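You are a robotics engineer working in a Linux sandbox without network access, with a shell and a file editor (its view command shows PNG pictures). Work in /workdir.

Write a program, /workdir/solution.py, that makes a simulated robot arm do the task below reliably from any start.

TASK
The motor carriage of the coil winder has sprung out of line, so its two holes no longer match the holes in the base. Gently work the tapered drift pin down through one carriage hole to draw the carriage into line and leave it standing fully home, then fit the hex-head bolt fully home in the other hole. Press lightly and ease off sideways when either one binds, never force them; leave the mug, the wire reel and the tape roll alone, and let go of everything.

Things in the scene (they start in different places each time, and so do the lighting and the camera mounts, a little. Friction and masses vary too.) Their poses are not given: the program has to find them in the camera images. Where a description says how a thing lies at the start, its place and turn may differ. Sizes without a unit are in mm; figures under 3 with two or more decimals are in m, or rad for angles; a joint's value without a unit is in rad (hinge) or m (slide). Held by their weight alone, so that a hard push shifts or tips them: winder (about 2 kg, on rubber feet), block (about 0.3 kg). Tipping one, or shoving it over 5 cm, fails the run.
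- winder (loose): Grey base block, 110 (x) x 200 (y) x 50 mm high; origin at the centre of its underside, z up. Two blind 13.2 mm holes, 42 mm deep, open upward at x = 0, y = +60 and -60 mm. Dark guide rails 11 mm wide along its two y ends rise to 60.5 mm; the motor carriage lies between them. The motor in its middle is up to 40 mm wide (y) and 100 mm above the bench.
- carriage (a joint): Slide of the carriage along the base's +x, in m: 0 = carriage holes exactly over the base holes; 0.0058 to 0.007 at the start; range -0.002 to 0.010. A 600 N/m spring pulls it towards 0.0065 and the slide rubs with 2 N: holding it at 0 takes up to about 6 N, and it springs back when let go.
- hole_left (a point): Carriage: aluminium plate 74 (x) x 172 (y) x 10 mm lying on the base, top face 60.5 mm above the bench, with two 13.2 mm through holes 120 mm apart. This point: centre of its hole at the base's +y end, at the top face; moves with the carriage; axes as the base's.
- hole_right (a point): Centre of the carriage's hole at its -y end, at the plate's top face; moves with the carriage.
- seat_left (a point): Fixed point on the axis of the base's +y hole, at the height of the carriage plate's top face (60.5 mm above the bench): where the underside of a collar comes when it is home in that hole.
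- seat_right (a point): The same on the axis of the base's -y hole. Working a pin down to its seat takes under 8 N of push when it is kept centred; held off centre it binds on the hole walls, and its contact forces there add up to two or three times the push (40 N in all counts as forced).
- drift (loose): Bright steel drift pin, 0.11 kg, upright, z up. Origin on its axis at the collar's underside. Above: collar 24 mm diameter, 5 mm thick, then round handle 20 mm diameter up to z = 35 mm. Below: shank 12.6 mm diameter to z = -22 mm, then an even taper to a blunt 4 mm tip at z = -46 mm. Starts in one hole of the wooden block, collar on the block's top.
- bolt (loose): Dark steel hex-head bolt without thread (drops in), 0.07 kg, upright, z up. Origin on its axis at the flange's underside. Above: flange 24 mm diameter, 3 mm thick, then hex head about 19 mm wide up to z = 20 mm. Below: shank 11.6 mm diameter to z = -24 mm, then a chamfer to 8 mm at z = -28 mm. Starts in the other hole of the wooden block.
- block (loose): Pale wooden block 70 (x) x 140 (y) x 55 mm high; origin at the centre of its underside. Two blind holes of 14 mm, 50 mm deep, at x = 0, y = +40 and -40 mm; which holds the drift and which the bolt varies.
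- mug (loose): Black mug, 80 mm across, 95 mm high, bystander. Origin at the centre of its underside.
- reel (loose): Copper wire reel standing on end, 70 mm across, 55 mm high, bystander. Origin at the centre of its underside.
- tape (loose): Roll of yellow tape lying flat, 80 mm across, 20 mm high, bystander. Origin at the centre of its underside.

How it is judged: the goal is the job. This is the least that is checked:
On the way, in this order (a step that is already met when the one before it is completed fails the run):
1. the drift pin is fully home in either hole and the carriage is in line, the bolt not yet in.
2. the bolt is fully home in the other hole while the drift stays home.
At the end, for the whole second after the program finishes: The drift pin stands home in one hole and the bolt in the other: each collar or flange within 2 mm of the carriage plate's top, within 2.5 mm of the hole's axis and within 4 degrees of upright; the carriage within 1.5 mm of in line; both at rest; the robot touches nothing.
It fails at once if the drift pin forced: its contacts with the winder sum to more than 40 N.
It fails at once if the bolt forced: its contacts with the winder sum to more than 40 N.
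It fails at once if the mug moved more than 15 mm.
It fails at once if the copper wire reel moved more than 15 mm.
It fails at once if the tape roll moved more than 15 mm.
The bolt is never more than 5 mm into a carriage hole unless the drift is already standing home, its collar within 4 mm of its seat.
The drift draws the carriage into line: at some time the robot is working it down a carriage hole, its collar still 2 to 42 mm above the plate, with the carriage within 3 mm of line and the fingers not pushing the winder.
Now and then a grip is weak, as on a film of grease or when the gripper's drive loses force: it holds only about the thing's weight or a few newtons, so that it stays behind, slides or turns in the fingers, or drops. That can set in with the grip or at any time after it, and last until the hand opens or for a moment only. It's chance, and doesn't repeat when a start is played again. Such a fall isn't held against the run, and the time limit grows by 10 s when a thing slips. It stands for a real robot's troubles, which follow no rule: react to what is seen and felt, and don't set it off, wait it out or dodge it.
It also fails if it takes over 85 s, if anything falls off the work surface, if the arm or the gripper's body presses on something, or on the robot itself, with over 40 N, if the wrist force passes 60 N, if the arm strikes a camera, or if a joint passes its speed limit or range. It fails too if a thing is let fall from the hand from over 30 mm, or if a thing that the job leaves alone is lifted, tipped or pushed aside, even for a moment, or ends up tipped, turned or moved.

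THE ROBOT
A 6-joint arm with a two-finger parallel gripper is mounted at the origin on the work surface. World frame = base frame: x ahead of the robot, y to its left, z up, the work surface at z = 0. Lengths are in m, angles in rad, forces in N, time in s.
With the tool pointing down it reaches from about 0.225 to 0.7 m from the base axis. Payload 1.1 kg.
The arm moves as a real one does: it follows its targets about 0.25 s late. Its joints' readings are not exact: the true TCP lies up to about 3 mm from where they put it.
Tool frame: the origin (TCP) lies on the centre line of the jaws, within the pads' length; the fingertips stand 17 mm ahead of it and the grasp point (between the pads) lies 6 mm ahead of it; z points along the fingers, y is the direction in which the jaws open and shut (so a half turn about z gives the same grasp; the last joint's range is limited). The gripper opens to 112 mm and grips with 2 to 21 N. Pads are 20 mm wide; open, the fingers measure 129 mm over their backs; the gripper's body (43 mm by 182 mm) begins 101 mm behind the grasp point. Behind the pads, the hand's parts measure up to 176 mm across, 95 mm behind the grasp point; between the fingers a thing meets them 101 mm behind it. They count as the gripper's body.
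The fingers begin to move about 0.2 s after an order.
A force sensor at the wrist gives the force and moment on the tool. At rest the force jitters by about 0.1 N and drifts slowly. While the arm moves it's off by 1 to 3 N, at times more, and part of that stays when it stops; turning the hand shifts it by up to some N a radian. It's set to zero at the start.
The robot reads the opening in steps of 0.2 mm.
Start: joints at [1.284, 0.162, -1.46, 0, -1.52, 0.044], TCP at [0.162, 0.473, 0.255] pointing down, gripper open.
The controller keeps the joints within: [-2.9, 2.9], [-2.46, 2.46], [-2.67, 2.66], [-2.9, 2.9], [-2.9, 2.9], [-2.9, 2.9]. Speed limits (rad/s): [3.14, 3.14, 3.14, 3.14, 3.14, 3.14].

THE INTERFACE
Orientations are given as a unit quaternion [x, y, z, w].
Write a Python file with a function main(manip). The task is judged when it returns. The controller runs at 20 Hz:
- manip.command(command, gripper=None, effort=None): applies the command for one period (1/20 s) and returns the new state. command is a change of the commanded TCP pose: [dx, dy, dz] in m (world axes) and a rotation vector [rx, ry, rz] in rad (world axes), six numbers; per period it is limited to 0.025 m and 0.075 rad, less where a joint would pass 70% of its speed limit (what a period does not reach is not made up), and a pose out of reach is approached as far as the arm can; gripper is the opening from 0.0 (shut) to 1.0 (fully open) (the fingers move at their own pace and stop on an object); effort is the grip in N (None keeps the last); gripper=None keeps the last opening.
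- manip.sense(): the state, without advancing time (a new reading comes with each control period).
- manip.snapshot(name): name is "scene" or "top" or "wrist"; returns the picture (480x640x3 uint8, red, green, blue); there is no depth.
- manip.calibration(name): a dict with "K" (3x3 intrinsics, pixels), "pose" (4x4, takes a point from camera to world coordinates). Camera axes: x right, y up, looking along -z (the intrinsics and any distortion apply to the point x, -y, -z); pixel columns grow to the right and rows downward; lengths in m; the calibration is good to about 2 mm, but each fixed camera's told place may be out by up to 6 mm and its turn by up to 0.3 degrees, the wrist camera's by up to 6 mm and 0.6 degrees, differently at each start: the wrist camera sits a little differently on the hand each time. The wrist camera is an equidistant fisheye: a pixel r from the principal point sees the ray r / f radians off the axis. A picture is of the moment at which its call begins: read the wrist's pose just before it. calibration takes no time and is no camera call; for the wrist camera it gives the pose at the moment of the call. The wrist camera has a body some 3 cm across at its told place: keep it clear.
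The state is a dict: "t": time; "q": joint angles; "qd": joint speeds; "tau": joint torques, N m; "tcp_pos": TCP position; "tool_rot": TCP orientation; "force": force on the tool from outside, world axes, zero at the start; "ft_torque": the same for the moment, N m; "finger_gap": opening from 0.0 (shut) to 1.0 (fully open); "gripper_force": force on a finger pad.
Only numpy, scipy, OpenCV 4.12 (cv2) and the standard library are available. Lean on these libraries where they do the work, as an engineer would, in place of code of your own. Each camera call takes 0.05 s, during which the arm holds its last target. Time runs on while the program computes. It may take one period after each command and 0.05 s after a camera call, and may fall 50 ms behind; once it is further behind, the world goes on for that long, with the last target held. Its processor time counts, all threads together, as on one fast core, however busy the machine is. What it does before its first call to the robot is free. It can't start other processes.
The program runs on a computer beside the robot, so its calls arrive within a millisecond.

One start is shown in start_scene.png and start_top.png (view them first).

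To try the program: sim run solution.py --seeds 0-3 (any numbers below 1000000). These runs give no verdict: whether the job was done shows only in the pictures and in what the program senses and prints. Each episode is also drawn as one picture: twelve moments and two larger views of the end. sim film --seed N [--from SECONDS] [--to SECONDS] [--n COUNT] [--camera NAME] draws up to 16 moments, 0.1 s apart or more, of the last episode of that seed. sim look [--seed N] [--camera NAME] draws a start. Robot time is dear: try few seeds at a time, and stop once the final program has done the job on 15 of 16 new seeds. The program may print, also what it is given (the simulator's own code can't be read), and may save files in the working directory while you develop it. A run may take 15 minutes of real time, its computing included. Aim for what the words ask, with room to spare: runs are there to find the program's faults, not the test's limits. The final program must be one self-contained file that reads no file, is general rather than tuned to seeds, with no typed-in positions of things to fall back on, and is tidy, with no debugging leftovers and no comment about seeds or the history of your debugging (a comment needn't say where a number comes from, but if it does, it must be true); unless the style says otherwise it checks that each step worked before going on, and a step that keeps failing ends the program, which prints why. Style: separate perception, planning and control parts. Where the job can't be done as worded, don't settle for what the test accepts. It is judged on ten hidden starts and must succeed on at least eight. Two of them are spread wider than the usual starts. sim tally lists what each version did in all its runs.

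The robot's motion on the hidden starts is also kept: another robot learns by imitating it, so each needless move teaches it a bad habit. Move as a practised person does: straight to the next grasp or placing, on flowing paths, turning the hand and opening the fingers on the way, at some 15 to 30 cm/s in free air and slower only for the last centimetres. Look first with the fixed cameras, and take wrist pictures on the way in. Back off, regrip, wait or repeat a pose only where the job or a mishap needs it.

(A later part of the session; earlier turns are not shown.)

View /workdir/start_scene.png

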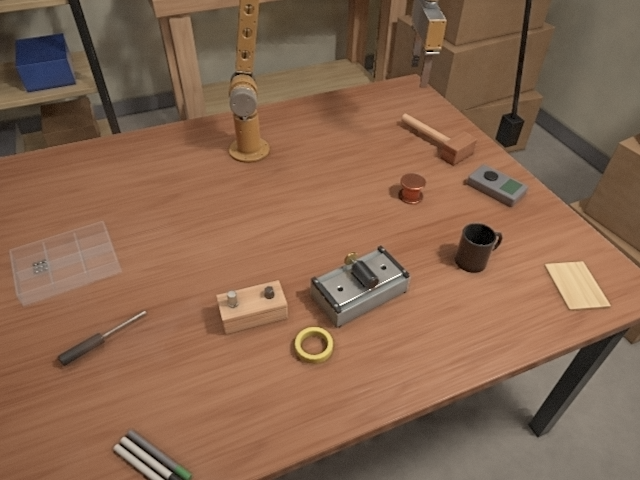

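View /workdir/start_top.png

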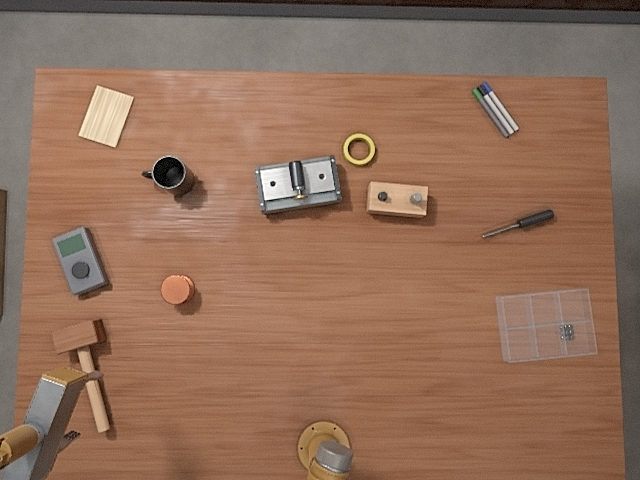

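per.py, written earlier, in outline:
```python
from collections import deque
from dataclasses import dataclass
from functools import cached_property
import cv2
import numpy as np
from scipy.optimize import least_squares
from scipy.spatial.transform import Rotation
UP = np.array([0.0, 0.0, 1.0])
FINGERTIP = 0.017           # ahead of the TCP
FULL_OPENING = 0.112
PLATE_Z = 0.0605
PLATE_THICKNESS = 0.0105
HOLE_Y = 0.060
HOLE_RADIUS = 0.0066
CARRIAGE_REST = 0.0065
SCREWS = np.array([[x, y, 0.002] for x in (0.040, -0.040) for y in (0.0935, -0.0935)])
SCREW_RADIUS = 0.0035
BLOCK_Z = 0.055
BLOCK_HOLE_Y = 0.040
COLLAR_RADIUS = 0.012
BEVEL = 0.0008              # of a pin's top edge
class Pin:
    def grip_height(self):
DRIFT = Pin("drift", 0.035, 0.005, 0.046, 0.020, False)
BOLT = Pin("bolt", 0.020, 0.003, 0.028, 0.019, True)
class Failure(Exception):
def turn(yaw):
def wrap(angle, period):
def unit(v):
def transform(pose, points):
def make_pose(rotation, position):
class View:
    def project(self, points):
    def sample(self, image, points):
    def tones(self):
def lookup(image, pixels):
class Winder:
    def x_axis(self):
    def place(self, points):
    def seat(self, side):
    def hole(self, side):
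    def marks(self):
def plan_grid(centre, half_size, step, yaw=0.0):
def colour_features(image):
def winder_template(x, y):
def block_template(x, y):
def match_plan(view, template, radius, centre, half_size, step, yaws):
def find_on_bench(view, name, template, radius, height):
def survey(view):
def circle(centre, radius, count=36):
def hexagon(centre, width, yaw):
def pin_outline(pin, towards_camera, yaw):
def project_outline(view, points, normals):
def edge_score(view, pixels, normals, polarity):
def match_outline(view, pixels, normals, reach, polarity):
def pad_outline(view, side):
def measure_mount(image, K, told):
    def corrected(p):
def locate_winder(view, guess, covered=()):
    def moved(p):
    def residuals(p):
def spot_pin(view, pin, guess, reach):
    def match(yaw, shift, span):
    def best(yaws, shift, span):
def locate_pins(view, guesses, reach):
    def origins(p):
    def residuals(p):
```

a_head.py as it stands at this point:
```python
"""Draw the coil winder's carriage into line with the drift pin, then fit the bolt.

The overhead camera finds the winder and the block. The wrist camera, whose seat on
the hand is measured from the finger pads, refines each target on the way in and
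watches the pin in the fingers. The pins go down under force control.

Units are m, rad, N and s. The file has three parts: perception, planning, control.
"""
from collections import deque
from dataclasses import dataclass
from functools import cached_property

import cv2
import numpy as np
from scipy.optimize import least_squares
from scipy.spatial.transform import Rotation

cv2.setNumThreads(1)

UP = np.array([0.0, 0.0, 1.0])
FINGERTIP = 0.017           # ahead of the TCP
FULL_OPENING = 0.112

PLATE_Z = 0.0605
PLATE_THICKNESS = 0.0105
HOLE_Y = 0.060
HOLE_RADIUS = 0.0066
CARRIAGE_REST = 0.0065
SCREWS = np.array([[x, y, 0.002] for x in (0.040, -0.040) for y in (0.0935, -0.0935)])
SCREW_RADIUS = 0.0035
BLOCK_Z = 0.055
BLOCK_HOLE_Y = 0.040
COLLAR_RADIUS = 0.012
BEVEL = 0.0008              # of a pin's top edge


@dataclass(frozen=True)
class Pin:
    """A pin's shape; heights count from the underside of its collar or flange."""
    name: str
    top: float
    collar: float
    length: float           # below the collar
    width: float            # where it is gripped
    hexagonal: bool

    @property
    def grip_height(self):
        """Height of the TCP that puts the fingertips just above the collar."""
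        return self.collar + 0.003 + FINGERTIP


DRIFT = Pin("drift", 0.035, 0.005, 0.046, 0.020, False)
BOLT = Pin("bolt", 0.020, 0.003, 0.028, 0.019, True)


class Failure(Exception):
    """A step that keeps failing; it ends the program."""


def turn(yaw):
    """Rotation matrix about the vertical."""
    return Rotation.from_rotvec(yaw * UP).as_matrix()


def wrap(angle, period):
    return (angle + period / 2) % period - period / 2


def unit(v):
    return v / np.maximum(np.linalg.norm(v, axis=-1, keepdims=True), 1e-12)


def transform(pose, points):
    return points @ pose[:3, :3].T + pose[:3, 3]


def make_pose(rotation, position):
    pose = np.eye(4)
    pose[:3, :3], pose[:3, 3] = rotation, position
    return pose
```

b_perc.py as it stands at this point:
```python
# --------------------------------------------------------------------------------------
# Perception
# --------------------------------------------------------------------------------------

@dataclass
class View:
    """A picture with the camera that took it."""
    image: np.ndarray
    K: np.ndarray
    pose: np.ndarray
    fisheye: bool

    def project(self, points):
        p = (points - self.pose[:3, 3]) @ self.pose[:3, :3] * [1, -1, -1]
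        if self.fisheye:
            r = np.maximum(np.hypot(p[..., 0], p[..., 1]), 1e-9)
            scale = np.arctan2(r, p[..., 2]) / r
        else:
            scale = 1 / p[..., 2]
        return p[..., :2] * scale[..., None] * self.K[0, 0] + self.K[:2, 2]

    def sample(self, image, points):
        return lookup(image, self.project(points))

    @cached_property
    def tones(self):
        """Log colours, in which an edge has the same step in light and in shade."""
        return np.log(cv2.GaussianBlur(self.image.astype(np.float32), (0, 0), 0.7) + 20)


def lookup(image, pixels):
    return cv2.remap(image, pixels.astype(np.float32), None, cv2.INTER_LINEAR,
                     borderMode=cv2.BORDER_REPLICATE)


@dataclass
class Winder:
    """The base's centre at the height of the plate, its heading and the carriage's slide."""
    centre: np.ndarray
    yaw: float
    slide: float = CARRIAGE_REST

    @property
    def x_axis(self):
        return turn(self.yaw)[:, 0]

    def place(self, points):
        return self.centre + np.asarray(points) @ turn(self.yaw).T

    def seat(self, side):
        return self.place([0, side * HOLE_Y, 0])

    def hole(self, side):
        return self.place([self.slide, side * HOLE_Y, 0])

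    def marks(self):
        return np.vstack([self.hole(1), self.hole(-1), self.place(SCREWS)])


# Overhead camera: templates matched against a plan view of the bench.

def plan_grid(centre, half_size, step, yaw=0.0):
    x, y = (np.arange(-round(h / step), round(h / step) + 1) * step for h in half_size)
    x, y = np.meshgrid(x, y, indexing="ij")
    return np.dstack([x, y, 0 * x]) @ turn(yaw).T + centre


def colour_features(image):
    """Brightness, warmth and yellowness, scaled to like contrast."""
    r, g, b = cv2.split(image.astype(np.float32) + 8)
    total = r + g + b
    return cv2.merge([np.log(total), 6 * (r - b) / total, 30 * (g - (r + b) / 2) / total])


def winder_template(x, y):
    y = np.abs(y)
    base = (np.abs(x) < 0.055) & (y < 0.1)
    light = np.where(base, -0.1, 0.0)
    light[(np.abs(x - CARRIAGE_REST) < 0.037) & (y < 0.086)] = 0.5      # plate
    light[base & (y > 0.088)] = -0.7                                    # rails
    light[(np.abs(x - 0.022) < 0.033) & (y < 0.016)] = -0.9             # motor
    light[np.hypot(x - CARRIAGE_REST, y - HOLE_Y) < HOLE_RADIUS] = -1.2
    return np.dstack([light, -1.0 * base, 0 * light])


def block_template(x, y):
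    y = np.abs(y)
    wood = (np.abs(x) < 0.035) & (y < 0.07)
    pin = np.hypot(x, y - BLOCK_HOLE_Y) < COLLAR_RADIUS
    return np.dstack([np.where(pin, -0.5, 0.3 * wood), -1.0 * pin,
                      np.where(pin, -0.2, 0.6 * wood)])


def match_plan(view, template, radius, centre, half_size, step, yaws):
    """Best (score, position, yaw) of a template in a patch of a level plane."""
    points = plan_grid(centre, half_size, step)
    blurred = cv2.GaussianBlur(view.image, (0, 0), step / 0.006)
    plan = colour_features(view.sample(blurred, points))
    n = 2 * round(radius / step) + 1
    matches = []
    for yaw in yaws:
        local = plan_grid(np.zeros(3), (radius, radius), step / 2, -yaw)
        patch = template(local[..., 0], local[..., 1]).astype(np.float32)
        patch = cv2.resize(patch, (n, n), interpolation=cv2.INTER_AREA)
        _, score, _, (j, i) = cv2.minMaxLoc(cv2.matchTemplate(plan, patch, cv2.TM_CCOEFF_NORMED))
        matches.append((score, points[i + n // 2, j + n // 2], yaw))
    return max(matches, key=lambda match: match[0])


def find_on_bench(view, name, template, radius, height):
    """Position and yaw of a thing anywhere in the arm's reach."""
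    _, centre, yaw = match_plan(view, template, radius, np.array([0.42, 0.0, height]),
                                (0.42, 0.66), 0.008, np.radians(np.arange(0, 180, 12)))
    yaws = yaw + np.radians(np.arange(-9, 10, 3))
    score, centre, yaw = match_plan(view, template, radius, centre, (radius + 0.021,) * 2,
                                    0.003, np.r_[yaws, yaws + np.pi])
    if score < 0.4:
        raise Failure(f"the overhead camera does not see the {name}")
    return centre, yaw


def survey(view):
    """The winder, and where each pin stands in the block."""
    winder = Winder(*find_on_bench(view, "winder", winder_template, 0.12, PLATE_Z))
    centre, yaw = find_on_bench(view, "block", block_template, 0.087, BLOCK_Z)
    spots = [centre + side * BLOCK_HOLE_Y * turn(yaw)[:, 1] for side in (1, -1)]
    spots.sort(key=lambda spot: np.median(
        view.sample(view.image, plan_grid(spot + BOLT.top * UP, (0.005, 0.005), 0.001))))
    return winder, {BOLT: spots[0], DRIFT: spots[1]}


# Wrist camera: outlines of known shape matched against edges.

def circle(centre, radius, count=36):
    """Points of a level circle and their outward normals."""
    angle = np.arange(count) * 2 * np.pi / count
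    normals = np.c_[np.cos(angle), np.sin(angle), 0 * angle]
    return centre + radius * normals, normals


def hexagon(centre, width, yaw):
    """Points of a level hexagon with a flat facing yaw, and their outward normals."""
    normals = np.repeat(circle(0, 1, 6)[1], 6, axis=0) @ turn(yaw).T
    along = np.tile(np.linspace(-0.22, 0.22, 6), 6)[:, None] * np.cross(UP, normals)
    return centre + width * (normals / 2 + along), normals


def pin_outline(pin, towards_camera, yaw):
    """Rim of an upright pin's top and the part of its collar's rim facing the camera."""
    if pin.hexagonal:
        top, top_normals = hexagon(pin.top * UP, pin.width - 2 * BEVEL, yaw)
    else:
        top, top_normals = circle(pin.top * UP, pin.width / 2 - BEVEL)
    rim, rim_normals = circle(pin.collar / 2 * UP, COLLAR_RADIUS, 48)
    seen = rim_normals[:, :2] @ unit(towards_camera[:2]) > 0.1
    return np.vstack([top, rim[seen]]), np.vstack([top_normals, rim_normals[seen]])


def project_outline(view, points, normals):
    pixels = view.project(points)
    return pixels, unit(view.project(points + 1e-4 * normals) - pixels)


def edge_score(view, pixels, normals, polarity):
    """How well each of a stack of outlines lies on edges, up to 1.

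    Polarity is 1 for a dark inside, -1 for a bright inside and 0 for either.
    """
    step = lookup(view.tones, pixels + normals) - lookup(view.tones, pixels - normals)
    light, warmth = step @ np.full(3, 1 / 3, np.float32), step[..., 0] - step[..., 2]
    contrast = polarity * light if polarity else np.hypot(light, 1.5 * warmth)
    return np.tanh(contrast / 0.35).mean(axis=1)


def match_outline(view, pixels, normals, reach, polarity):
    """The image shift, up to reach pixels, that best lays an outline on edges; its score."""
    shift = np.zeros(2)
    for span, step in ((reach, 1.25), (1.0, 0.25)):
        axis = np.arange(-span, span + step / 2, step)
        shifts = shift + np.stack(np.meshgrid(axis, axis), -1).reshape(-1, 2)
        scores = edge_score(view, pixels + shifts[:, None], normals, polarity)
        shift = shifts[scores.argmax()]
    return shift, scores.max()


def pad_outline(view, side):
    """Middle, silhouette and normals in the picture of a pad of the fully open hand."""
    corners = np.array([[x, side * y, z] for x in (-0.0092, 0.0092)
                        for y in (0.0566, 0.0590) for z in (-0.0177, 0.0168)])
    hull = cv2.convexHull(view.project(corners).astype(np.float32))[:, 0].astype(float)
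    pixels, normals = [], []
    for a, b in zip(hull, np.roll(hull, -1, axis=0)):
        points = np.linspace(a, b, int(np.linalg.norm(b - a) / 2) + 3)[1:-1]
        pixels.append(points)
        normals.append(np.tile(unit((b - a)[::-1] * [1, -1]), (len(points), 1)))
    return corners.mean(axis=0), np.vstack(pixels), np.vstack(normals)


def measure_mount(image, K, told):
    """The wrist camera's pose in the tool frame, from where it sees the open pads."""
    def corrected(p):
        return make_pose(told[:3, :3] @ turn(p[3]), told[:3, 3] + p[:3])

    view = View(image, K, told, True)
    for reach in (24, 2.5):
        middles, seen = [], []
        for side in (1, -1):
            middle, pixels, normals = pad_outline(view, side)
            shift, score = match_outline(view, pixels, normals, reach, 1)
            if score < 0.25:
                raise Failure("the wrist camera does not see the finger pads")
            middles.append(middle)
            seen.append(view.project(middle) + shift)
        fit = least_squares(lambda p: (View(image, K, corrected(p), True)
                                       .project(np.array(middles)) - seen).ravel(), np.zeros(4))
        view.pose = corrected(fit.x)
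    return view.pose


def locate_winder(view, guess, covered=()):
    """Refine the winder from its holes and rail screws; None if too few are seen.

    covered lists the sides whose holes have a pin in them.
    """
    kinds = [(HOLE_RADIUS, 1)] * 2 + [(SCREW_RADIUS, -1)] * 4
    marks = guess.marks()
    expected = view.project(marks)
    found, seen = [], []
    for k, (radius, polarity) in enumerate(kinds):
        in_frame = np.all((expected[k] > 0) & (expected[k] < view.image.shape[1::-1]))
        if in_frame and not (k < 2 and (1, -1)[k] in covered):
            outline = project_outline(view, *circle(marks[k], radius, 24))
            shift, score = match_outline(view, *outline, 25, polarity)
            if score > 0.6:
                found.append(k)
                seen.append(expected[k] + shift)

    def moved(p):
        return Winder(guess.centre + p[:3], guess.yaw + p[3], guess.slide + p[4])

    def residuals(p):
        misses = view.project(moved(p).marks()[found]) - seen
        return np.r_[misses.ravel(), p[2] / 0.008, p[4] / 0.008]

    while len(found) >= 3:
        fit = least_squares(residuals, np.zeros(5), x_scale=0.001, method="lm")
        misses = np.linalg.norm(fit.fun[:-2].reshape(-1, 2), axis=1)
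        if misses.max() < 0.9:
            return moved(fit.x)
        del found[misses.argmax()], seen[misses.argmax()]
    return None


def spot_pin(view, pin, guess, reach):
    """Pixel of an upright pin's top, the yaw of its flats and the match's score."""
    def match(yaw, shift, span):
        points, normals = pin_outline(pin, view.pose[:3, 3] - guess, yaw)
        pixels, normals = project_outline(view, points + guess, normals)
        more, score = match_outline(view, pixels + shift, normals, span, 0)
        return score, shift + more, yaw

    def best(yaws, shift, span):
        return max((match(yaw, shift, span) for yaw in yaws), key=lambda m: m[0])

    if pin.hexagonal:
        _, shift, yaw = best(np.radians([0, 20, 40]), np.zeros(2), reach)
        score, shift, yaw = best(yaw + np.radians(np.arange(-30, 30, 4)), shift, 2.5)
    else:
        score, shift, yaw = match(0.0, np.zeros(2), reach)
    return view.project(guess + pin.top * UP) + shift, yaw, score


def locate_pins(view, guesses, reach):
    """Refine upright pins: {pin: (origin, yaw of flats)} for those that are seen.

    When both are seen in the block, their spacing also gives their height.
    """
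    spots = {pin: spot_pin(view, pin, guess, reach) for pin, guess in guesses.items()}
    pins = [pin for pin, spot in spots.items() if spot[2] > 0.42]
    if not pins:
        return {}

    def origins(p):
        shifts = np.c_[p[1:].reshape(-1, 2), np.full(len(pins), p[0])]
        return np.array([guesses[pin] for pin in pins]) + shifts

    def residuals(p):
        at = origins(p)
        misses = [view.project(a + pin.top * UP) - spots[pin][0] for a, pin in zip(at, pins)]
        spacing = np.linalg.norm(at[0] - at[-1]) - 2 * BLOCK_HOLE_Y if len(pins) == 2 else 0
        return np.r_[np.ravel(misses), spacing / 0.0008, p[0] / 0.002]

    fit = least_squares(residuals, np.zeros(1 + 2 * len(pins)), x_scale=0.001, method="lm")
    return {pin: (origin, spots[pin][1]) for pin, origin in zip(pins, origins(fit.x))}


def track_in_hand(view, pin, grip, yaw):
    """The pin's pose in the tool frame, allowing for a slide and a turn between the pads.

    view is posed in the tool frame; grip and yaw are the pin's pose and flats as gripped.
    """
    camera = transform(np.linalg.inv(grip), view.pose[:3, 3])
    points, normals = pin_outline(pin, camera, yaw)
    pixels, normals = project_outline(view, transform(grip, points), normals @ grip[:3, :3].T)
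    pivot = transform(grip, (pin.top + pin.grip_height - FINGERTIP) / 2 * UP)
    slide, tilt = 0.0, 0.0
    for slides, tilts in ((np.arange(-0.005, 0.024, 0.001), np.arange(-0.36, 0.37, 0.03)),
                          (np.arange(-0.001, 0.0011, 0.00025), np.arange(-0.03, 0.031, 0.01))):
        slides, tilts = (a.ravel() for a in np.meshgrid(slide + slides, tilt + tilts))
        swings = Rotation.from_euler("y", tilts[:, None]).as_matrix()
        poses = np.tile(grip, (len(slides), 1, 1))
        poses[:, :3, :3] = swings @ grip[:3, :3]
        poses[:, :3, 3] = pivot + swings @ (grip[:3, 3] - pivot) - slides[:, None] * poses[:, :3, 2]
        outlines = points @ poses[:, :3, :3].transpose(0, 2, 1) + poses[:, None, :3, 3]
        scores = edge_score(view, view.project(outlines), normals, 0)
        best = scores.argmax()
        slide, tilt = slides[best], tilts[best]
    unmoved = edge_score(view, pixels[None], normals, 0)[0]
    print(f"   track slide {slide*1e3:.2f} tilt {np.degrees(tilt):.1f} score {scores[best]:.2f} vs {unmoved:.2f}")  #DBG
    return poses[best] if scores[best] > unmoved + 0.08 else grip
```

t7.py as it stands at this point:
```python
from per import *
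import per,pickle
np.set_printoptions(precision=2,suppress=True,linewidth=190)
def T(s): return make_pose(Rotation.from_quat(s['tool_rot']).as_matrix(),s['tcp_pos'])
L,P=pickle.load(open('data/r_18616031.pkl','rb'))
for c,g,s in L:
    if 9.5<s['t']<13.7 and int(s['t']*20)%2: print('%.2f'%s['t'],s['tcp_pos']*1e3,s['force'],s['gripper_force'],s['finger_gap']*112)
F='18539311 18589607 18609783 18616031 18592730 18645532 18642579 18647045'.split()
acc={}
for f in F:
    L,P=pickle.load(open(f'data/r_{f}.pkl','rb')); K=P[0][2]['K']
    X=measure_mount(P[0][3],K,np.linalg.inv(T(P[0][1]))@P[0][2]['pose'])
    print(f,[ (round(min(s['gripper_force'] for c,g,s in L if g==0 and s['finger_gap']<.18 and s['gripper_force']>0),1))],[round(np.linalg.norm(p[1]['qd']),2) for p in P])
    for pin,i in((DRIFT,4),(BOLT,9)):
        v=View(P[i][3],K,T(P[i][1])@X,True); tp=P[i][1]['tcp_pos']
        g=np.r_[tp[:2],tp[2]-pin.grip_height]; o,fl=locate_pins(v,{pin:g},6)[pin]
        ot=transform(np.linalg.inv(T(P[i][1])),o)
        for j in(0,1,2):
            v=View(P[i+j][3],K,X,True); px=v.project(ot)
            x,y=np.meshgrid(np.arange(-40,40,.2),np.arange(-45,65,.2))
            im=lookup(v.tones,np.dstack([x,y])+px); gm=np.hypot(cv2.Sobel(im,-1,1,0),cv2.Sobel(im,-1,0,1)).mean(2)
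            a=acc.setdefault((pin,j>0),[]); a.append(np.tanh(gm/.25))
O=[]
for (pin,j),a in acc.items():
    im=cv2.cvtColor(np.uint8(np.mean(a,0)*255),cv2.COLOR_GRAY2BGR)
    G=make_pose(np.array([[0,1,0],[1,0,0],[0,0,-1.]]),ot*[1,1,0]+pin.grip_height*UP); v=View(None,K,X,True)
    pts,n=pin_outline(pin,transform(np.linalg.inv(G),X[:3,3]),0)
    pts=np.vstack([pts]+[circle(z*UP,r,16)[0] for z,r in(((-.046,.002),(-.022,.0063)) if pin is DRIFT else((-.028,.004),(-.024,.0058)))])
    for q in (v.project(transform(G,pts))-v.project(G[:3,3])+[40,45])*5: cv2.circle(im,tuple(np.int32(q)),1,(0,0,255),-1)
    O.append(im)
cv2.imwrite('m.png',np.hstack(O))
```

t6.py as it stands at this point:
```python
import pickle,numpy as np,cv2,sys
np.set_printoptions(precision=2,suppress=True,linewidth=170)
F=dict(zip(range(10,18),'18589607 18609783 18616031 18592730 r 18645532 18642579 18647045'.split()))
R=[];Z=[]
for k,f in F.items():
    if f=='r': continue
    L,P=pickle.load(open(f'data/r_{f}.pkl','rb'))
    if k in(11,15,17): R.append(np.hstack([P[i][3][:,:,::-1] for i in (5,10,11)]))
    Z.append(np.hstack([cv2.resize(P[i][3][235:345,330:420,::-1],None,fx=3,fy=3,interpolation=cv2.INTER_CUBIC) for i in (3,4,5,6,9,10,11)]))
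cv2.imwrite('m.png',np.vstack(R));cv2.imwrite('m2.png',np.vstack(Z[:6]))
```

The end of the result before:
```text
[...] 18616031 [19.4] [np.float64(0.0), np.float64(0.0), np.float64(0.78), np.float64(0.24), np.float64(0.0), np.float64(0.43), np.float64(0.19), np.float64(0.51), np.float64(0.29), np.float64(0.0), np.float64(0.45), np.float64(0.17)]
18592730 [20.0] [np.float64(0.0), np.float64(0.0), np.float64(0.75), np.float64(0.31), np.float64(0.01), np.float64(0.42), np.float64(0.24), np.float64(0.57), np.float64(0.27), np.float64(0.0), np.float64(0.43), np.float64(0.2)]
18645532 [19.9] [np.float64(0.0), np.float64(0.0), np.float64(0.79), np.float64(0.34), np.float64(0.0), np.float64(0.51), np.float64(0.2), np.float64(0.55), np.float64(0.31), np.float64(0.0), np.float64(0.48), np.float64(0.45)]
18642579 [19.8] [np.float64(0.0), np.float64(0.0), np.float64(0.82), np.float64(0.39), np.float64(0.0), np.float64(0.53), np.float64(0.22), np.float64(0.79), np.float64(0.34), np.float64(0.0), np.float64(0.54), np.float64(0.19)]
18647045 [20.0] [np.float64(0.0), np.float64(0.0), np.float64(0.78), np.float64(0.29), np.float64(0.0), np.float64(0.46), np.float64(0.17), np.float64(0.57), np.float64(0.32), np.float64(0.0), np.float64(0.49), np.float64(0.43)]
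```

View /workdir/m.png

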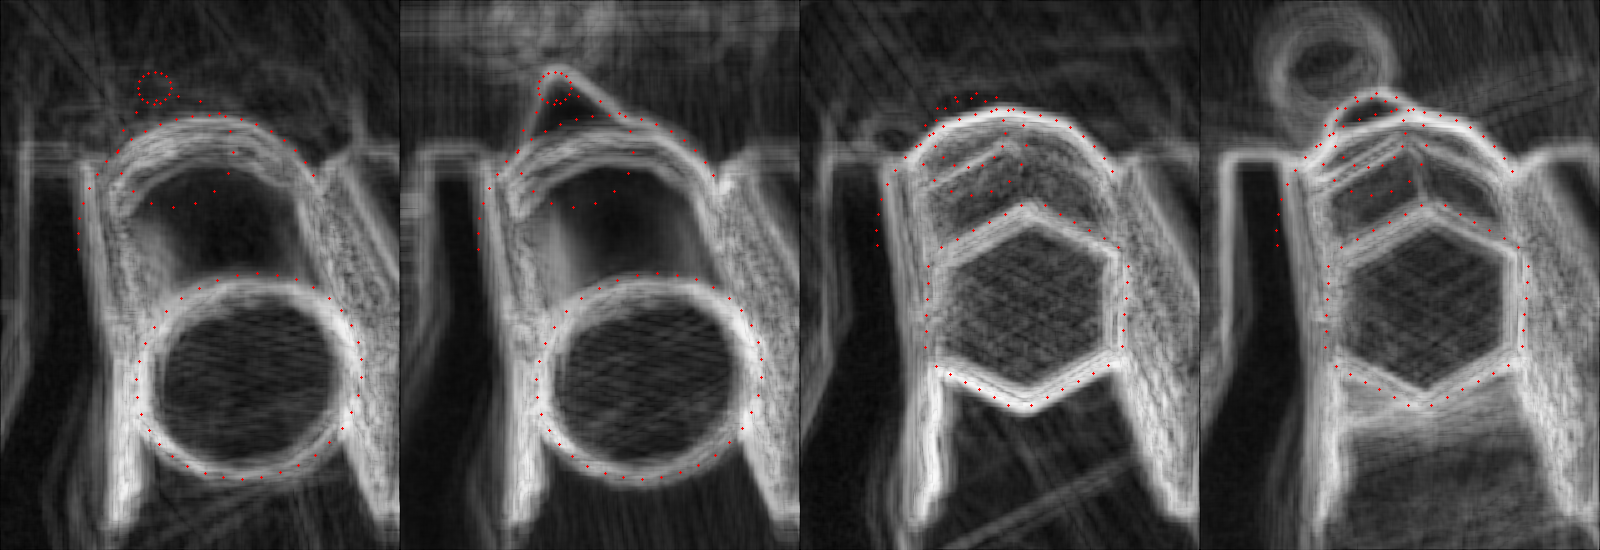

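```bash
cd /workdir; cat > t8.py <<'E'
from per import *
import pickle,glob
np.set_printoptions(precision=4,suppress=True,linewidth=190)
S=[]
for f in glob.glob('data/r_*')+glob.glob('data/e_*'):
    S+=[l[2] for l in pickle.load(open(f,'rb'))[0][::6]]
Q=np.array([s['q'] for s in S]);Pp=np.array([s['tcp_pos'] for s in S]);RR=Rotation.from_quat([s['tool_rot'] for s in S])
print(Q.min(0),Q.max(0)); print(Q[50],Pp[50])
import itertools
def fk(Q,p,sg,ax):
    R=Rotation.identity(len(Q));x=np.zeros((len(Q),3))
    off=[(0,0,0),(p[0],0,p[1]),(p[2],0,p[3]),(p[4],p[10],p[5]),(0,0,0),(0,0,0)]
    for k in range(6):
        x=x+R.apply(off[k]); R=R*Rotation.from_rotvec(np.outer(sg[k]*Q[:,k],np.eye(3)[ax[k]]))
    return x+R.apply(p[6:9]),R
best=[]
for a in(0,2):
  for sg in itertools.product((1,),(1,-1),(1,-1),(1,-1),(1,-1),(1,-1)):
    ax=[2,1,1,a,1,a]; _,R=fk(Q,np.zeros(11),sg,ax); D=R.inv()*RR; best.append(((D*D.mean().inv()).magnitude().std(),sg,ax,D.mean().as_matrix()))
best.sort(key=lambda b:b[0]); print(best[:3])
_,sg,ax,_=best[0]
r=least_squares(lambda p:np.r_[(fk(Q,p,sg,ax)[0]-Pp).ravel(),p*1e-4],np.zeros(11)); print(r.x,r.fun.std())
E
python3 t8.py
```

```text
[-0.5989 -0.3481 -2.0377 -0.0425 -1.5172 -2.4376] [ 1.2836  0.732  -0.9921  0.0279 -1.0818  0.0437]
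[-0.3891  0.1667 -1.6762 -0.0037 -1.2967 -1.363 ] [ 0.4414 -0.2059  0.1596]
[(np.float64(1.1710806069873983e-16), (1, 1, -1, 1, -1, 1), [2, 1, 1, 2, 1, 2], array([[-1., -0.,  0.],
       [ 0., -1., -0.],
       [ 0.,  0.,  1.]])), (np.float64(0.010259294823764066), (1, -1, 1, -1, 1, 1), [2, 1, 1, 2, 1, 2], array([[-1.    , -0.0038, -0.    ],
       [ 0.0038, -1.    , -0.0029],
       [-0.    , -0.0029,  1.    ]])), (np.float64(0.015533819534055677), (1, 1, -1, -1, -1, 1), [2, 1, 1, 2, 1, 2], array([[-0.9999, -0.0038,  0.0104],
       [ 0.0037, -1.    , -0.0059],
       [ 0.0104, -0.0059,  0.9999]]))]
[ 0.0007  0.1947 -0.0009  0.3833 -0.0004  0.4386 -0.     -0.      0.2957  0.     -0.022 ] 0.0001624793753030287
```

```bash
cd /workdir; python3 - <<'E'
import re
s=open('a_head.py').read()
s=s.replace('''    length: float           # below the collar
    width: float            # where it is gripped
''','''    width: float            # where it is gripped
    shank_radius: float
    shoulder: float         # depth at which the shank begins to taper
    tip_radius: float
    length: float           # depth of the tip
''').replace('0.035, 0.005, 0.046, 0.020, False','0.035, 0.005, 0.020, 0.0063, 0.022, 0.002, 0.046, False').replace('0.020, 0.003, 0.028, 0.019, True','0.020, 0.003, 0.019, 0.0058, 0.024, 0.004, 0.028, True')
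s=s.replace("COLLAR_RADIUS = 0.012\n","COLLAR_RADIUS = 0.0117\n").replace("BEVEL = 0.0008 ","BEVEL = 0.0009 ")
open('a_head.py','w').write(s)
s=open('b_perc.py').read()
a=s.index('def pin_outline'); b=s.index('def project_outline')
s=s[:a]+'''def pin_outline(pin, towards_camera, yaw):
    """Rim of an upright pin's top and the part of its collar's rim facing the camera."""
    facing = unit(towards_camera * [1, 1, 0])
    centre = pin.top * UP - facing * BEVEL / 3      # the far bevel is seen edge-on
    if pin.hexagonal:
        top, top_normals = hexagon(centre, pin.width - 2 * BEVEL, yaw)
    else:
        top, top_normals = circle(centre, pin.width / 2 - BEVEL)
    rim, rim_normals = circle(pin.collar / 2 * UP, COLLAR_RADIUS, 48)
    seen = rim_normals @ facing > 0.3
    return np.vstack([top, rim[seen]]), np.vstack([top_normals, rim_normals[seen]])


def tip_outline(pin, towards_camera):
    """What shows of a held pin's point beyond its collar."""
    facing = unit(towards_camera * [1, 1, 0])
    if pin.hexagonal:
        arc, normals = circle(-pin.shoulder * UP, pin.shank_radius, 48)
        return arc[normals @ facing > 0.5], normals[normals @ facing > 0.5]
    arc, normals = circle(-pin.length * UP, pin.tip_radius, 18)
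    points, normals = [arc[normals @ facing > 0.5]], [normals[normals @ facing > 0.5]]
    for flank in (turn(1.0) @ facing, turn(-1.0) @ facing):
        points.append(np.linspace(pin.tip_radius * flank - pin.length * UP,
                                  pin.shank_radius * flank - pin.shoulder * UP, 14)[:10])
        normals.append(np.tile(flank, (10, 1)))
    return np.vstack(points), np.vstack(normals)


'''+s[b:]
a=s.index('def locate_winder'); b=s.index('def spot_pin')
s=s[:a]+'''def locate_winder(view, guess, doubt, covered=()):
    """Refine the winder from its holes and rail screws; None if too few are seen.

    doubt is how far out the guess may be; covered lists the sides whose holes are taken.
    """
    marks = guess.marks()
    expected = view.project(marks)
    reach = 2.5 + doubt * 1500
    found, seen = [], []
    for k, (radius, polarity) in enumerate([(HOLE_RADIUS, 1)] * 2 + [(SCREW_RADIUS, -1)] * 4):
        in_frame = np.all((expected[k] > 4) & (expected[k] + 4 < view.image.shape[1::-1]))
        if in_frame and not (k < 2 and (1, -1)[k] in covered):
            outline = project_outline(view, *circle(marks[k], radius, 24))
            shift, score = match_outline(view, *outline, reach, polarity)
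            if score > 0.55:
                found.append(k)
                seen.append(expected[k] + shift)
    spread = np.array([doubt, doubt, min(doubt, 0.004), doubt / 0.2, 0.003])

    def moved(p):
        return Winder(guess.centre + p[:3], guess.yaw + p[3], guess.slide + p[4])

    def residuals(p):
        return np.r_[(view.project(moved(p).marks()[found]) - seen).ravel(), 0.7 * p / spread]

    while len(found) >= (4 if doubt > 0.005 else 3):
        fit = least_squares(residuals, np.zeros(5), x_scale=spread, method="lm")
        misses = np.linalg.norm(fit.fun[:-5].reshape(-1, 2), axis=1)
        if misses.max() < 1.0 + 70 * doubt:
            return moved(fit.x)
        del found[misses.argmax()], seen[misses.argmax()]
    return None


'''+s[b:]
a=s.index('def track_in_hand')
s=s[:a]+'''def track_in_hand(view, pin, grip):
    """The pin's pose in the tool frame, allowing for a slide and a swing between the pads.

    view is posed in the tool frame. grip, the pose as gripped, is kept unless another
    one explains the picture clearly better.
    """
    camera = transform(np.linalg.inv(grip), view.pose[:3, 3])
    points, normals = map(np.vstack, zip(pin_outline(pin, camera, 0.0), tip_outline(pin, camera)))
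    _, normals = project_outline(view, transform(grip, points), normals @ grip[:3, :3].T)
    pivot = transform(grip, (pin.top + pin.grip_height - FINGERTIP) / 2 * UP)

    def best(slides, swings):
        slides, swings = (a.ravel() for a in np.meshgrid(slides, swings))
        turns = Rotation.from_rotvec(np.outer(swings, [0, 1, 0])).as_matrix()
        poses = np.tile(grip, (len(slides), 1, 1))
        poses[:, :3, :3] = turns @ grip[:3, :3]
        poses[:, :3, 3] = pivot + turns @ (grip[:3, 3] - pivot) - slides[:, None] * poses[:, :3, 2]
        outlines = points @ poses[:, :3, :3].transpose(0, 2, 1) + poses[:, None, :3, 3]
        scores = edge_score(view, view.project(outlines), normals, 0)
        k = scores.argmax()
        return scores[k], slides[k], swings[k], poses[k]

    near = np.linspace(-1, 1, 7)
    unmoved = best(0.001 * near, 0.015 * near)[0]
    _, slide, swing, _ = best(np.arange(-0.004, pin.top - pin.collar - 0.004, 0.001),
                              np.arange(-0.3, 0.31, 0.02))
    score, slide, swing, pose = best(slide + 0.001 * near, swing + 0.015 * near)
    print(f"   track slide {slide*1e3:.2f} tilt {np.degrees(swing):.1f} score {score:.2f} vs {unmoved:.2f}")  #DBG
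    return pose if score > unmoved + 0.1 else grip


'''
open('b_perc.py','w').write(s)
E
cat a_head.py b_perc.py > per.py; cat > t9.py <<'E'
from per import *
import per,pickle,time
np.set_printoptions(precision=2,suppress=True,linewidth=190)
def T(s): return make_pose(Rotation.from_quat(s['tool_rot']).as_matrix(),s['tcp_pos'])
F='18539311 18589607 18609783 18616031 18592730 18645532 18642579 18647045'.split()
for f in F:
    L,P=pickle.load(open(f'data/r_{f}.pkl','rb')); K=P[0][2]['K']
    X=measure_mount(P[0][3],K,np.linalg.inv(T(P[0][1]))@P[0][2]['pose'])
    tv=View(P[1][3],P[1][2]['K'],P[1][2]['pose'],False); w,st=survey(tv)
    print(f,[np.median(tv.sample(tv.image, plan_grid(spot + BOLT.top * UP, (0.005, 0.005), 0.001))) for spot in st.values()])
    for i,d,c in((5,.015,()),(6,.004,()),(11,.0015,(-1,))):
        if i==11: w.slide=.0007
        r=locate_winder(View(P[i][3],K,T(P[i][1])@X,True),w,d,c); w=r or w; print('  W',r and (r.centre*1e3,round(r.yaw,4),round(r.slide*1e3,2)))
    for pin,i in((DRIFT,4),(BOLT,9)):
        v=View(P[i][3],K,T(P[i][1])@X,True); tp=P[i][1]['tcp_pos']
        g=np.r_[tp[:2],tp[2]-pin.grip_height]; o,fl=locate_pins(v,{pin:g},6)[pin]
        y=v.pose[:3,0]; H=T(P[i][1]); G=np.linalg.inv(H)@make_pose(turn(np.arctan2(H[1,1],H[0,1])),o); print(' ',pin.name,G[:3,3]*1e3)
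        for j in(1,2): t=time.time();track_in_hand(View(P[i+j][3],K,X,True),pin,G)
        G2=G.copy();G2[2,3]-=.005; print('    +5mm',end='');track_in_hand(View(P[i+2][3],K,X,True),pin,G2)
print(time.time()-t)
E
python3 t9.py
```

```text
18539311 [np.float64(47.0), np.float64(119.0)]
  W (array([476.94, 153.33,  61.58]), np.float64(6.0218), np.float64(6.55))
  W (array([477.08, 152.75,  61.36]), np.float64(6.0223), np.float64(6.37))
  W (array([477.49, 152.64,  61.33]), np.float64(6.0206), np.float64(1.09))
  drift [-0.04 -0.03 25.  ]
   track slide 0.00 tilt -0.6 score 0.76 vs 0.76
   track slide 1.00 tilt 2.6 score 0.48 vs 0.47
    +5mm   track slide 5.67 tilt 2.9 score 0.48 vs 0.35
  bolt [ 0.69  0.36 23.  ]
   track slide -0.33 tilt 0.0 score 0.66 vs 0.66
   track slide -0.67 tilt 0.3 score 0.70 vs 0.70
    +5mm   track slide 4.00 tilt 0.3 score 0.69 vs 0.45
18589607 [np.float64(101.0), np.float64(164.0)]
  W (array([514.18, -11.75,  61.31]), np.float64(6.0683), np.float64(6.46))
  W (array([514.18, -11.69,  61.43]), np.float64(6.0678), np.float64(6.71))
  W (array([514.35, -11.41,  61.42]), np.float64(6.0691), np.float64(0.9))
  drift [ 0.8  -0.42 25.  ]
   track slide 0.33 tilt -0.3 score 0.73 vs 0.73
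   track slide -0.33 tilt -0.9 score 0.69 vs 0.69
    +5mm   track slide 5.00 tilt -0.9 score 0.69 vs 0.49
  bolt [ 1.45  0.1  23.  ]
   track slide -1.67 tilt 0.0 score 0.67 vs 0.66
   track slide -0.33 tilt -0.9 score 0.72 vs 0.72
    +5mm   track slide 4.67 tilt -0.9 score 0.72 vs 0.51
18609783 [np.float64(82.0), np.float64(171.0)]
  W (array([530.95,  33.96,  58.  ]), np.float64(5.963), np.float64(6.21))
  W (array([531.47,  32.4 ,  59.58]), np.float64(5.9665), np.float64(6.16))
  W (array([531.75,  32.22,  60.  ]), np.float64(5.9654), np.float64(0.6))
  drift [ 1.63 -0.6  24.99]
   track slide -0.33 tilt -0.6 score 0.60 vs 0.60
   track slide -2.67 tilt -8.3 score 0.55 vs 0.50
    +5mm   track slide 1.00 tilt -7.4 score 0.57 vs 0.42
  bolt [ 0.57  0.03 23.  ]
   track slide -0.67 tilt -6.6 score 0.65 vs 0.56
   track slide -0.67 tilt -6.6 score 0.67 vs 0.61
    +5mm   track slide 5.33 tilt -6.0 score 0.64 vs 0.55
18616031 [np.float64(101.0), np.float64(208.0)]
  W (array([617.45, 183.09,  62.22]), np.float64(6.0962), np.float64(6.07))
  W (array([617.58, 183.28,  62.32]), np.float64(6.0971), np.float64(6.21))
  W (array([617.88, 183.08,  61.56]), np.float64(6.0977), np.float64(0.92))
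  drift [-0.51  0.29 25.  ]
   track slide 2.00 tilt 0.0 score 0.70 vs 0.67
   track slide 2.00 tilt -0.3 score 0.65 vs 0.63
    +5mm   track slide 7.00 tilt -0.3 score 0.65 vs 0.37
  bolt [ 0.67 -0.46 23.  ]
   track slide -2.33 tilt 0.9 score 0.66 vs 0.64
   track slide 0.67 tilt -5.4 score 0.67 vs 0.65
    +5mm   track slide 4.00 tilt -0.6 score 0.65 vs 0.58
18592730 [np.float64(77.0), np.float64(155.0)]
  W (array([602.05, 186.89,  61.27]), np.float64(-0.1052), np.float64(5.93))
  W (array([602.29, 186.8 ,  61.3 ]), np.float64(-0.1043), np.float64(5.77))
  W (array([603.14, 186.36,  60.52]), np.float64(-0.1049), np.float64(0.77))
  drift [-0.15 -0.67 25.  ]
   track slide 0.00 tilt -0.3 score 0.70 vs 0.70
   track slide 1.00 tilt 2.9 score 0.46 vs 0.42
    +5mm   track slide 5.33 tilt 2.9 score 0.46 vs 0.28
  bolt [ 0.44 -0.89 23.  ]
   track slide -0.33 tilt -0.3 score 0.48 vs 0.48
   track slide -0.33 tilt 0.0 score 0.52 vs 0.52
    +5mm   track slide 4.67 tilt 0.0 score 0.52 vs 0.44
18645532 [np.float64(124.0), np.float64(220.0)]
  W None
  W (array([520.26, 167.89,  59.91]), np.float64(5.9745), np.float64(6.56))
  W (array([520.36, 168.83,  59.77]), np.float64(5.9751), np.float64(0.67))
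  drift [-0.04  0.17 25.  ]
   track slide 0.33 tilt -0.6 score 0.59 vs 0.59
   track slide 0.33 tilt -0.6 score 0.56 vs 0.56
    +5mm   track slide 5.67 tilt -0.6 score 0.57 vs 0.32
  bolt [ 0.91 -0.22 23.  ]
   track slide 0.00 tilt -5.4 score 0.57 vs 0.47
   track slide -0.67 tilt -0.3 score 0.46 vs 0.46
    +5mm   track slide 4.33 tilt -0.3 score 0.46 vs 0.35
18642579 [np.float64(111.0), np.float64(185.0)]
  W (array([468.12, 131.72,  60.86]), np.float64(-0.0327), np.float64(6.44))
  W (array([468.14, 131.85,  61.19]), np.float64(-0.0321), np.float64(6.48))
  W (array([468.43, 131.98,  61.24]), np.float64(-0.0326), np.float64(0.71))
  drift [ 2.05 -0.29 24.99]
   track slide -2.33 tilt -0.9 score 0.58 vs 0.57
   track slide -2.00 tilt -0.6 score 0.61 vs 0.58
    +5mm   track slide 3.00 tilt -0.6 score 0.60 vs 0.54
  bolt [ 0.81  0.31 23.  ]
   track slide 0.67 tilt -1.1 score 0.44 vs 0.44
   track slide 0.67 tilt -1.4 score 0.52 vs 0.52
    +5mm   track slide 5.67 tilt -0.9 score 0.52 vs 0.35
18647045 [np.float64(76.0), np.float64(133.0)]
  W (array([552.64, 160.28,  60.91]), np.float64(-0.0126), np.float64(5.94))
  W (array([552.6 , 160.37,  60.58]), np.float64(-0.011), np.float64(6.26))
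  W None
  drift [-0.16 -0.34 25.  ]
   track slide 0.33 tilt -0.3 score 0.72 vs 0.72
   track slide 3.00 tilt 6.6 score 0.55 vs 0.55
    +5mm   track slide 6.67 tilt 6.6 score 0.57 vs 0.45
  bolt [ 0.66  0.1  23.  ]
   track slide -2.00 tilt 0.0 score 0.71 vs 0.67
   track slide -1.33 tilt -4.6 score 0.71 vs 0.70
    +5mm   track slide 4.67 tilt -4.6 score 0.72 vs 0.57
0.012400388717651367
```

```bash
cd /workdir; cat > t10.py <<'E'
from per import *
import per,pickle,time
np.set_printoptions(precision=2,suppress=True,linewidth=190)
def T(s): return make_pose(Rotation.from_quat(s['tool_rot']).as_matrix(),s['tcp_pos'])
F='18539311 18589607 18609783 18616031 18592730 18645532 18642579 18647045'.split()
def feat(v,mode):
    g=v.tones.mean(2); gx,gy=cv2.Sobel(g,-1,1,0)/8,cv2.Sobel(g,-1,0,1)/8
    m=np.hypot(gx,gy)+.03
    return np.dstack([gx/m,gy/m]) if mode==0 else np.dstack([(gx*gx-gy*gy)/m**2,2*gx*gy/m**2])
for mode in(0,1):
 for f in F:
    L,P=pickle.load(open(f'data/r_{f}.pkl','rb')); K=P[0][2]['K']
    X=measure_mount(P[0][3],K,np.linalg.inv(T(P[0][1]))@P[0][2]['pose'])
    for pin,i in((DRIFT,4),(BOLT,9)):
        v=View(P[i][3],K,T(P[i][1])@X,True); tp=P[i][1]['tcp_pos']
        g=np.r_[tp[:2],tp[2]-pin.grip_height]; o,fl=locate_pins(v,{pin:g},6)[pin]
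        H=T(P[i][1]); G=np.linalg.inv(H)@make_pose(turn(np.arctan2(H[1,1],H[0,1])),o); 
        v0=View(P[i][3],K,X,True); cam=transform(np.linalg.inv(G),X[:3,3]); fc=unit(cam*[1,1,0])
        top=np.vstack([circle(pin.top*UP,r,48)[0] for r in np.arange(.005,.0105,.0005)]); top=top[np.abs(top[:,0])<.007]
        col=np.vstack([circle(z*UP,r,96)[0] for r,z in [(r,pin.collar) for r in np.arange(.0095,.0119,.0004)]+[(.0117,z) for z in np.arange(-.001,pin.collar,.001)]]); col=col[(np.abs(col[:,0])<.007)&(col@fc>0)]
        pts=np.vstack([top,col]); f0=lookup(feat(v0,mode),v0.project(transform(G,pts))[None])[0]
        pivot = transform(G, (pin.top + pin.grip_height - FINGERTIP) / 2 * UP)
        sl,sw=(a.ravel() for a in np.meshgrid(np.arange(-.004,.012,.0005),np.arange(-.2,.201,.02)))
        turns = Rotation.from_rotvec(np.outer(sw, [0, 1, 0])).as_matrix()
        poses = np.tile(G, (len(sl), 1, 1)); poses[:, :3, :3] = turns @ G[:3, :3]
        poses[:, :3, 3] = pivot + turns @ (G[:3, 3] - pivot) - sl[:, None] * poses[:, :3, 2]
        px=v0.project(pts @ poses[:, :3, :3].transpose(0, 2, 1) + poses[:, None, :3, 3])
        out=''
        for j in(1,2):
            f1=lookup(feat(View(P[i+j][3],K,X,True),mode),px); sc=(f1*f0).sum((1,2))/np.sqrt((f1*f1).sum((1,2))*(f0*f0).sum()); k=sc.argmax()
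            far=(np.abs(sl)>.0025)|(np.abs(sw)>.07)
            out+=' | %.1f %.1f  %.2f far %.2f'%(sl[k]*1e3,np.degrees(sw[k]),sc[k],sc[far].max())
        print(mode,pin.name,out)
E
python3 t10.py
```

```text
0 drift  | 0.5 1.1  0.71 far 0.51 | 0.0 -0.0  0.81 far 0.55
0 bolt  | -0.5 -1.1  0.73 far 0.64 | -1.0 -1.1  0.68 far 0.56
0 drift  | -0.5 -1.1  0.69 far 0.41 | -0.5 -1.1  0.77 far 0.43
0 bolt  | -1.0 -2.3  0.66 far 0.62 | -0.5 -2.3  0.78 far 0.72
0 drift  | 0.5 1.1  0.55 far 0.42 | 0.0 1.1  0.59 far 0.43
0 bolt  | -0.5 -1.1  0.68 far 0.57 | -0.5 -1.1  0.57 far 0.50
0 drift  | -3.5 -5.7  0.49 far 0.49 | -3.5 -5.7  0.56 far 0.56
0 bolt  | -0.5 -2.3  0.73 far 0.68 | -1.0 -2.3  0.66 far 0.61
0 drift  | -4.0 -6.9  0.58 far 0.58 | 0.0 -0.0  0.73 far 0.57
0 bolt  | -1.0 -2.3  0.76 far 0.67 | -1.0 -2.3  0.69 far 0.60
0 drift  | -4.0 -5.7  0.56 far 0.56 | -1.5 -2.3  0.54 far 0.51
0 bolt  | -1.0 -2.3  0.68 far 0.64 | -1.0 -2.3  0.67 far 0.59
0 drift  | -3.0 -4.6  0.67 far 0.67 | -3.0 -4.6  0.69 far 0.69
0 bolt  | -1.0 -2.3  0.74 far 0.73 | -1.0 -2.3  0.71 far 0.67
0 drift  | -0.5 -1.1  0.53 far 0.48 | 0.0 -0.0  0.80 far 0.48
0 bolt  | -0.5 -2.3  0.81 far 0.74 | -0.5 -1.1  0.84 far 0.70
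1 drift  | 0.0 -0.0  0.68 far 0.58 | 0.0 -0.0  0.76 far 0.62
1 bolt  | -0.5 -1.1  0.72 far 0.66 | 0.0 -0.0  0.73 far 0.66
1 drift  | 0.0 -0.0  0.68 far 0.59 | -0.5 -1.1  0.70 far 0.58
1 bolt  | -0.5 -2.3  0.68 far 0.63 | -0.5 -1.1  0.74 far 0.68
1 drift  | -2.0 -3.4  0.54 far 0.54 | 0.0 -0.0  0.56 far 0.53
1 bolt  | -0.5 -1.1  0.60 far 0.56 | 0.0 -2.3  0.57 far 0.54
1 drift  | 0.0 -0.0  0.63 far 0.46 | 0.0 -0.0  0.67 far 0.49
1 bolt  | -0.5 -1.1  0.80 far 0.72 | -0.5 -1.1  0.76 far 0.71
1 drift  | 0.0 -0.0  0.66 far 0.56 | 0.0 -0.0  0.75 far 0.59
1 bolt  | -1.0 -2.3  0.77 far 0.71 | -1.0 -2.3  0.76 far 0.71
1 drift  | 0.0 -0.0  0.69 far 0.49 | 0.0 -0.0  0.71 far 0.50
1 bolt  | -0.5 -3.4  0.68 far 0.68 | -0.5 -3.4  0.67 far 0.66
1 drift  | 0.5 1.1  0.74 far 0.63 | 0.5 1.1  0.75 far 0.64
1 bolt  | -0.5 -2.3  0.75 far 0.73 | -0.5 -2.3  0.74 far 0.71
1 drift  | -2.0 -3.4  0.76 far 0.70 | 0.0 -0.0  0.75 far 0.68
1 bolt  | -0.5 -2.3  0.77 far 0.73 | -0.5 -1.1  0.84 far 0.74
```

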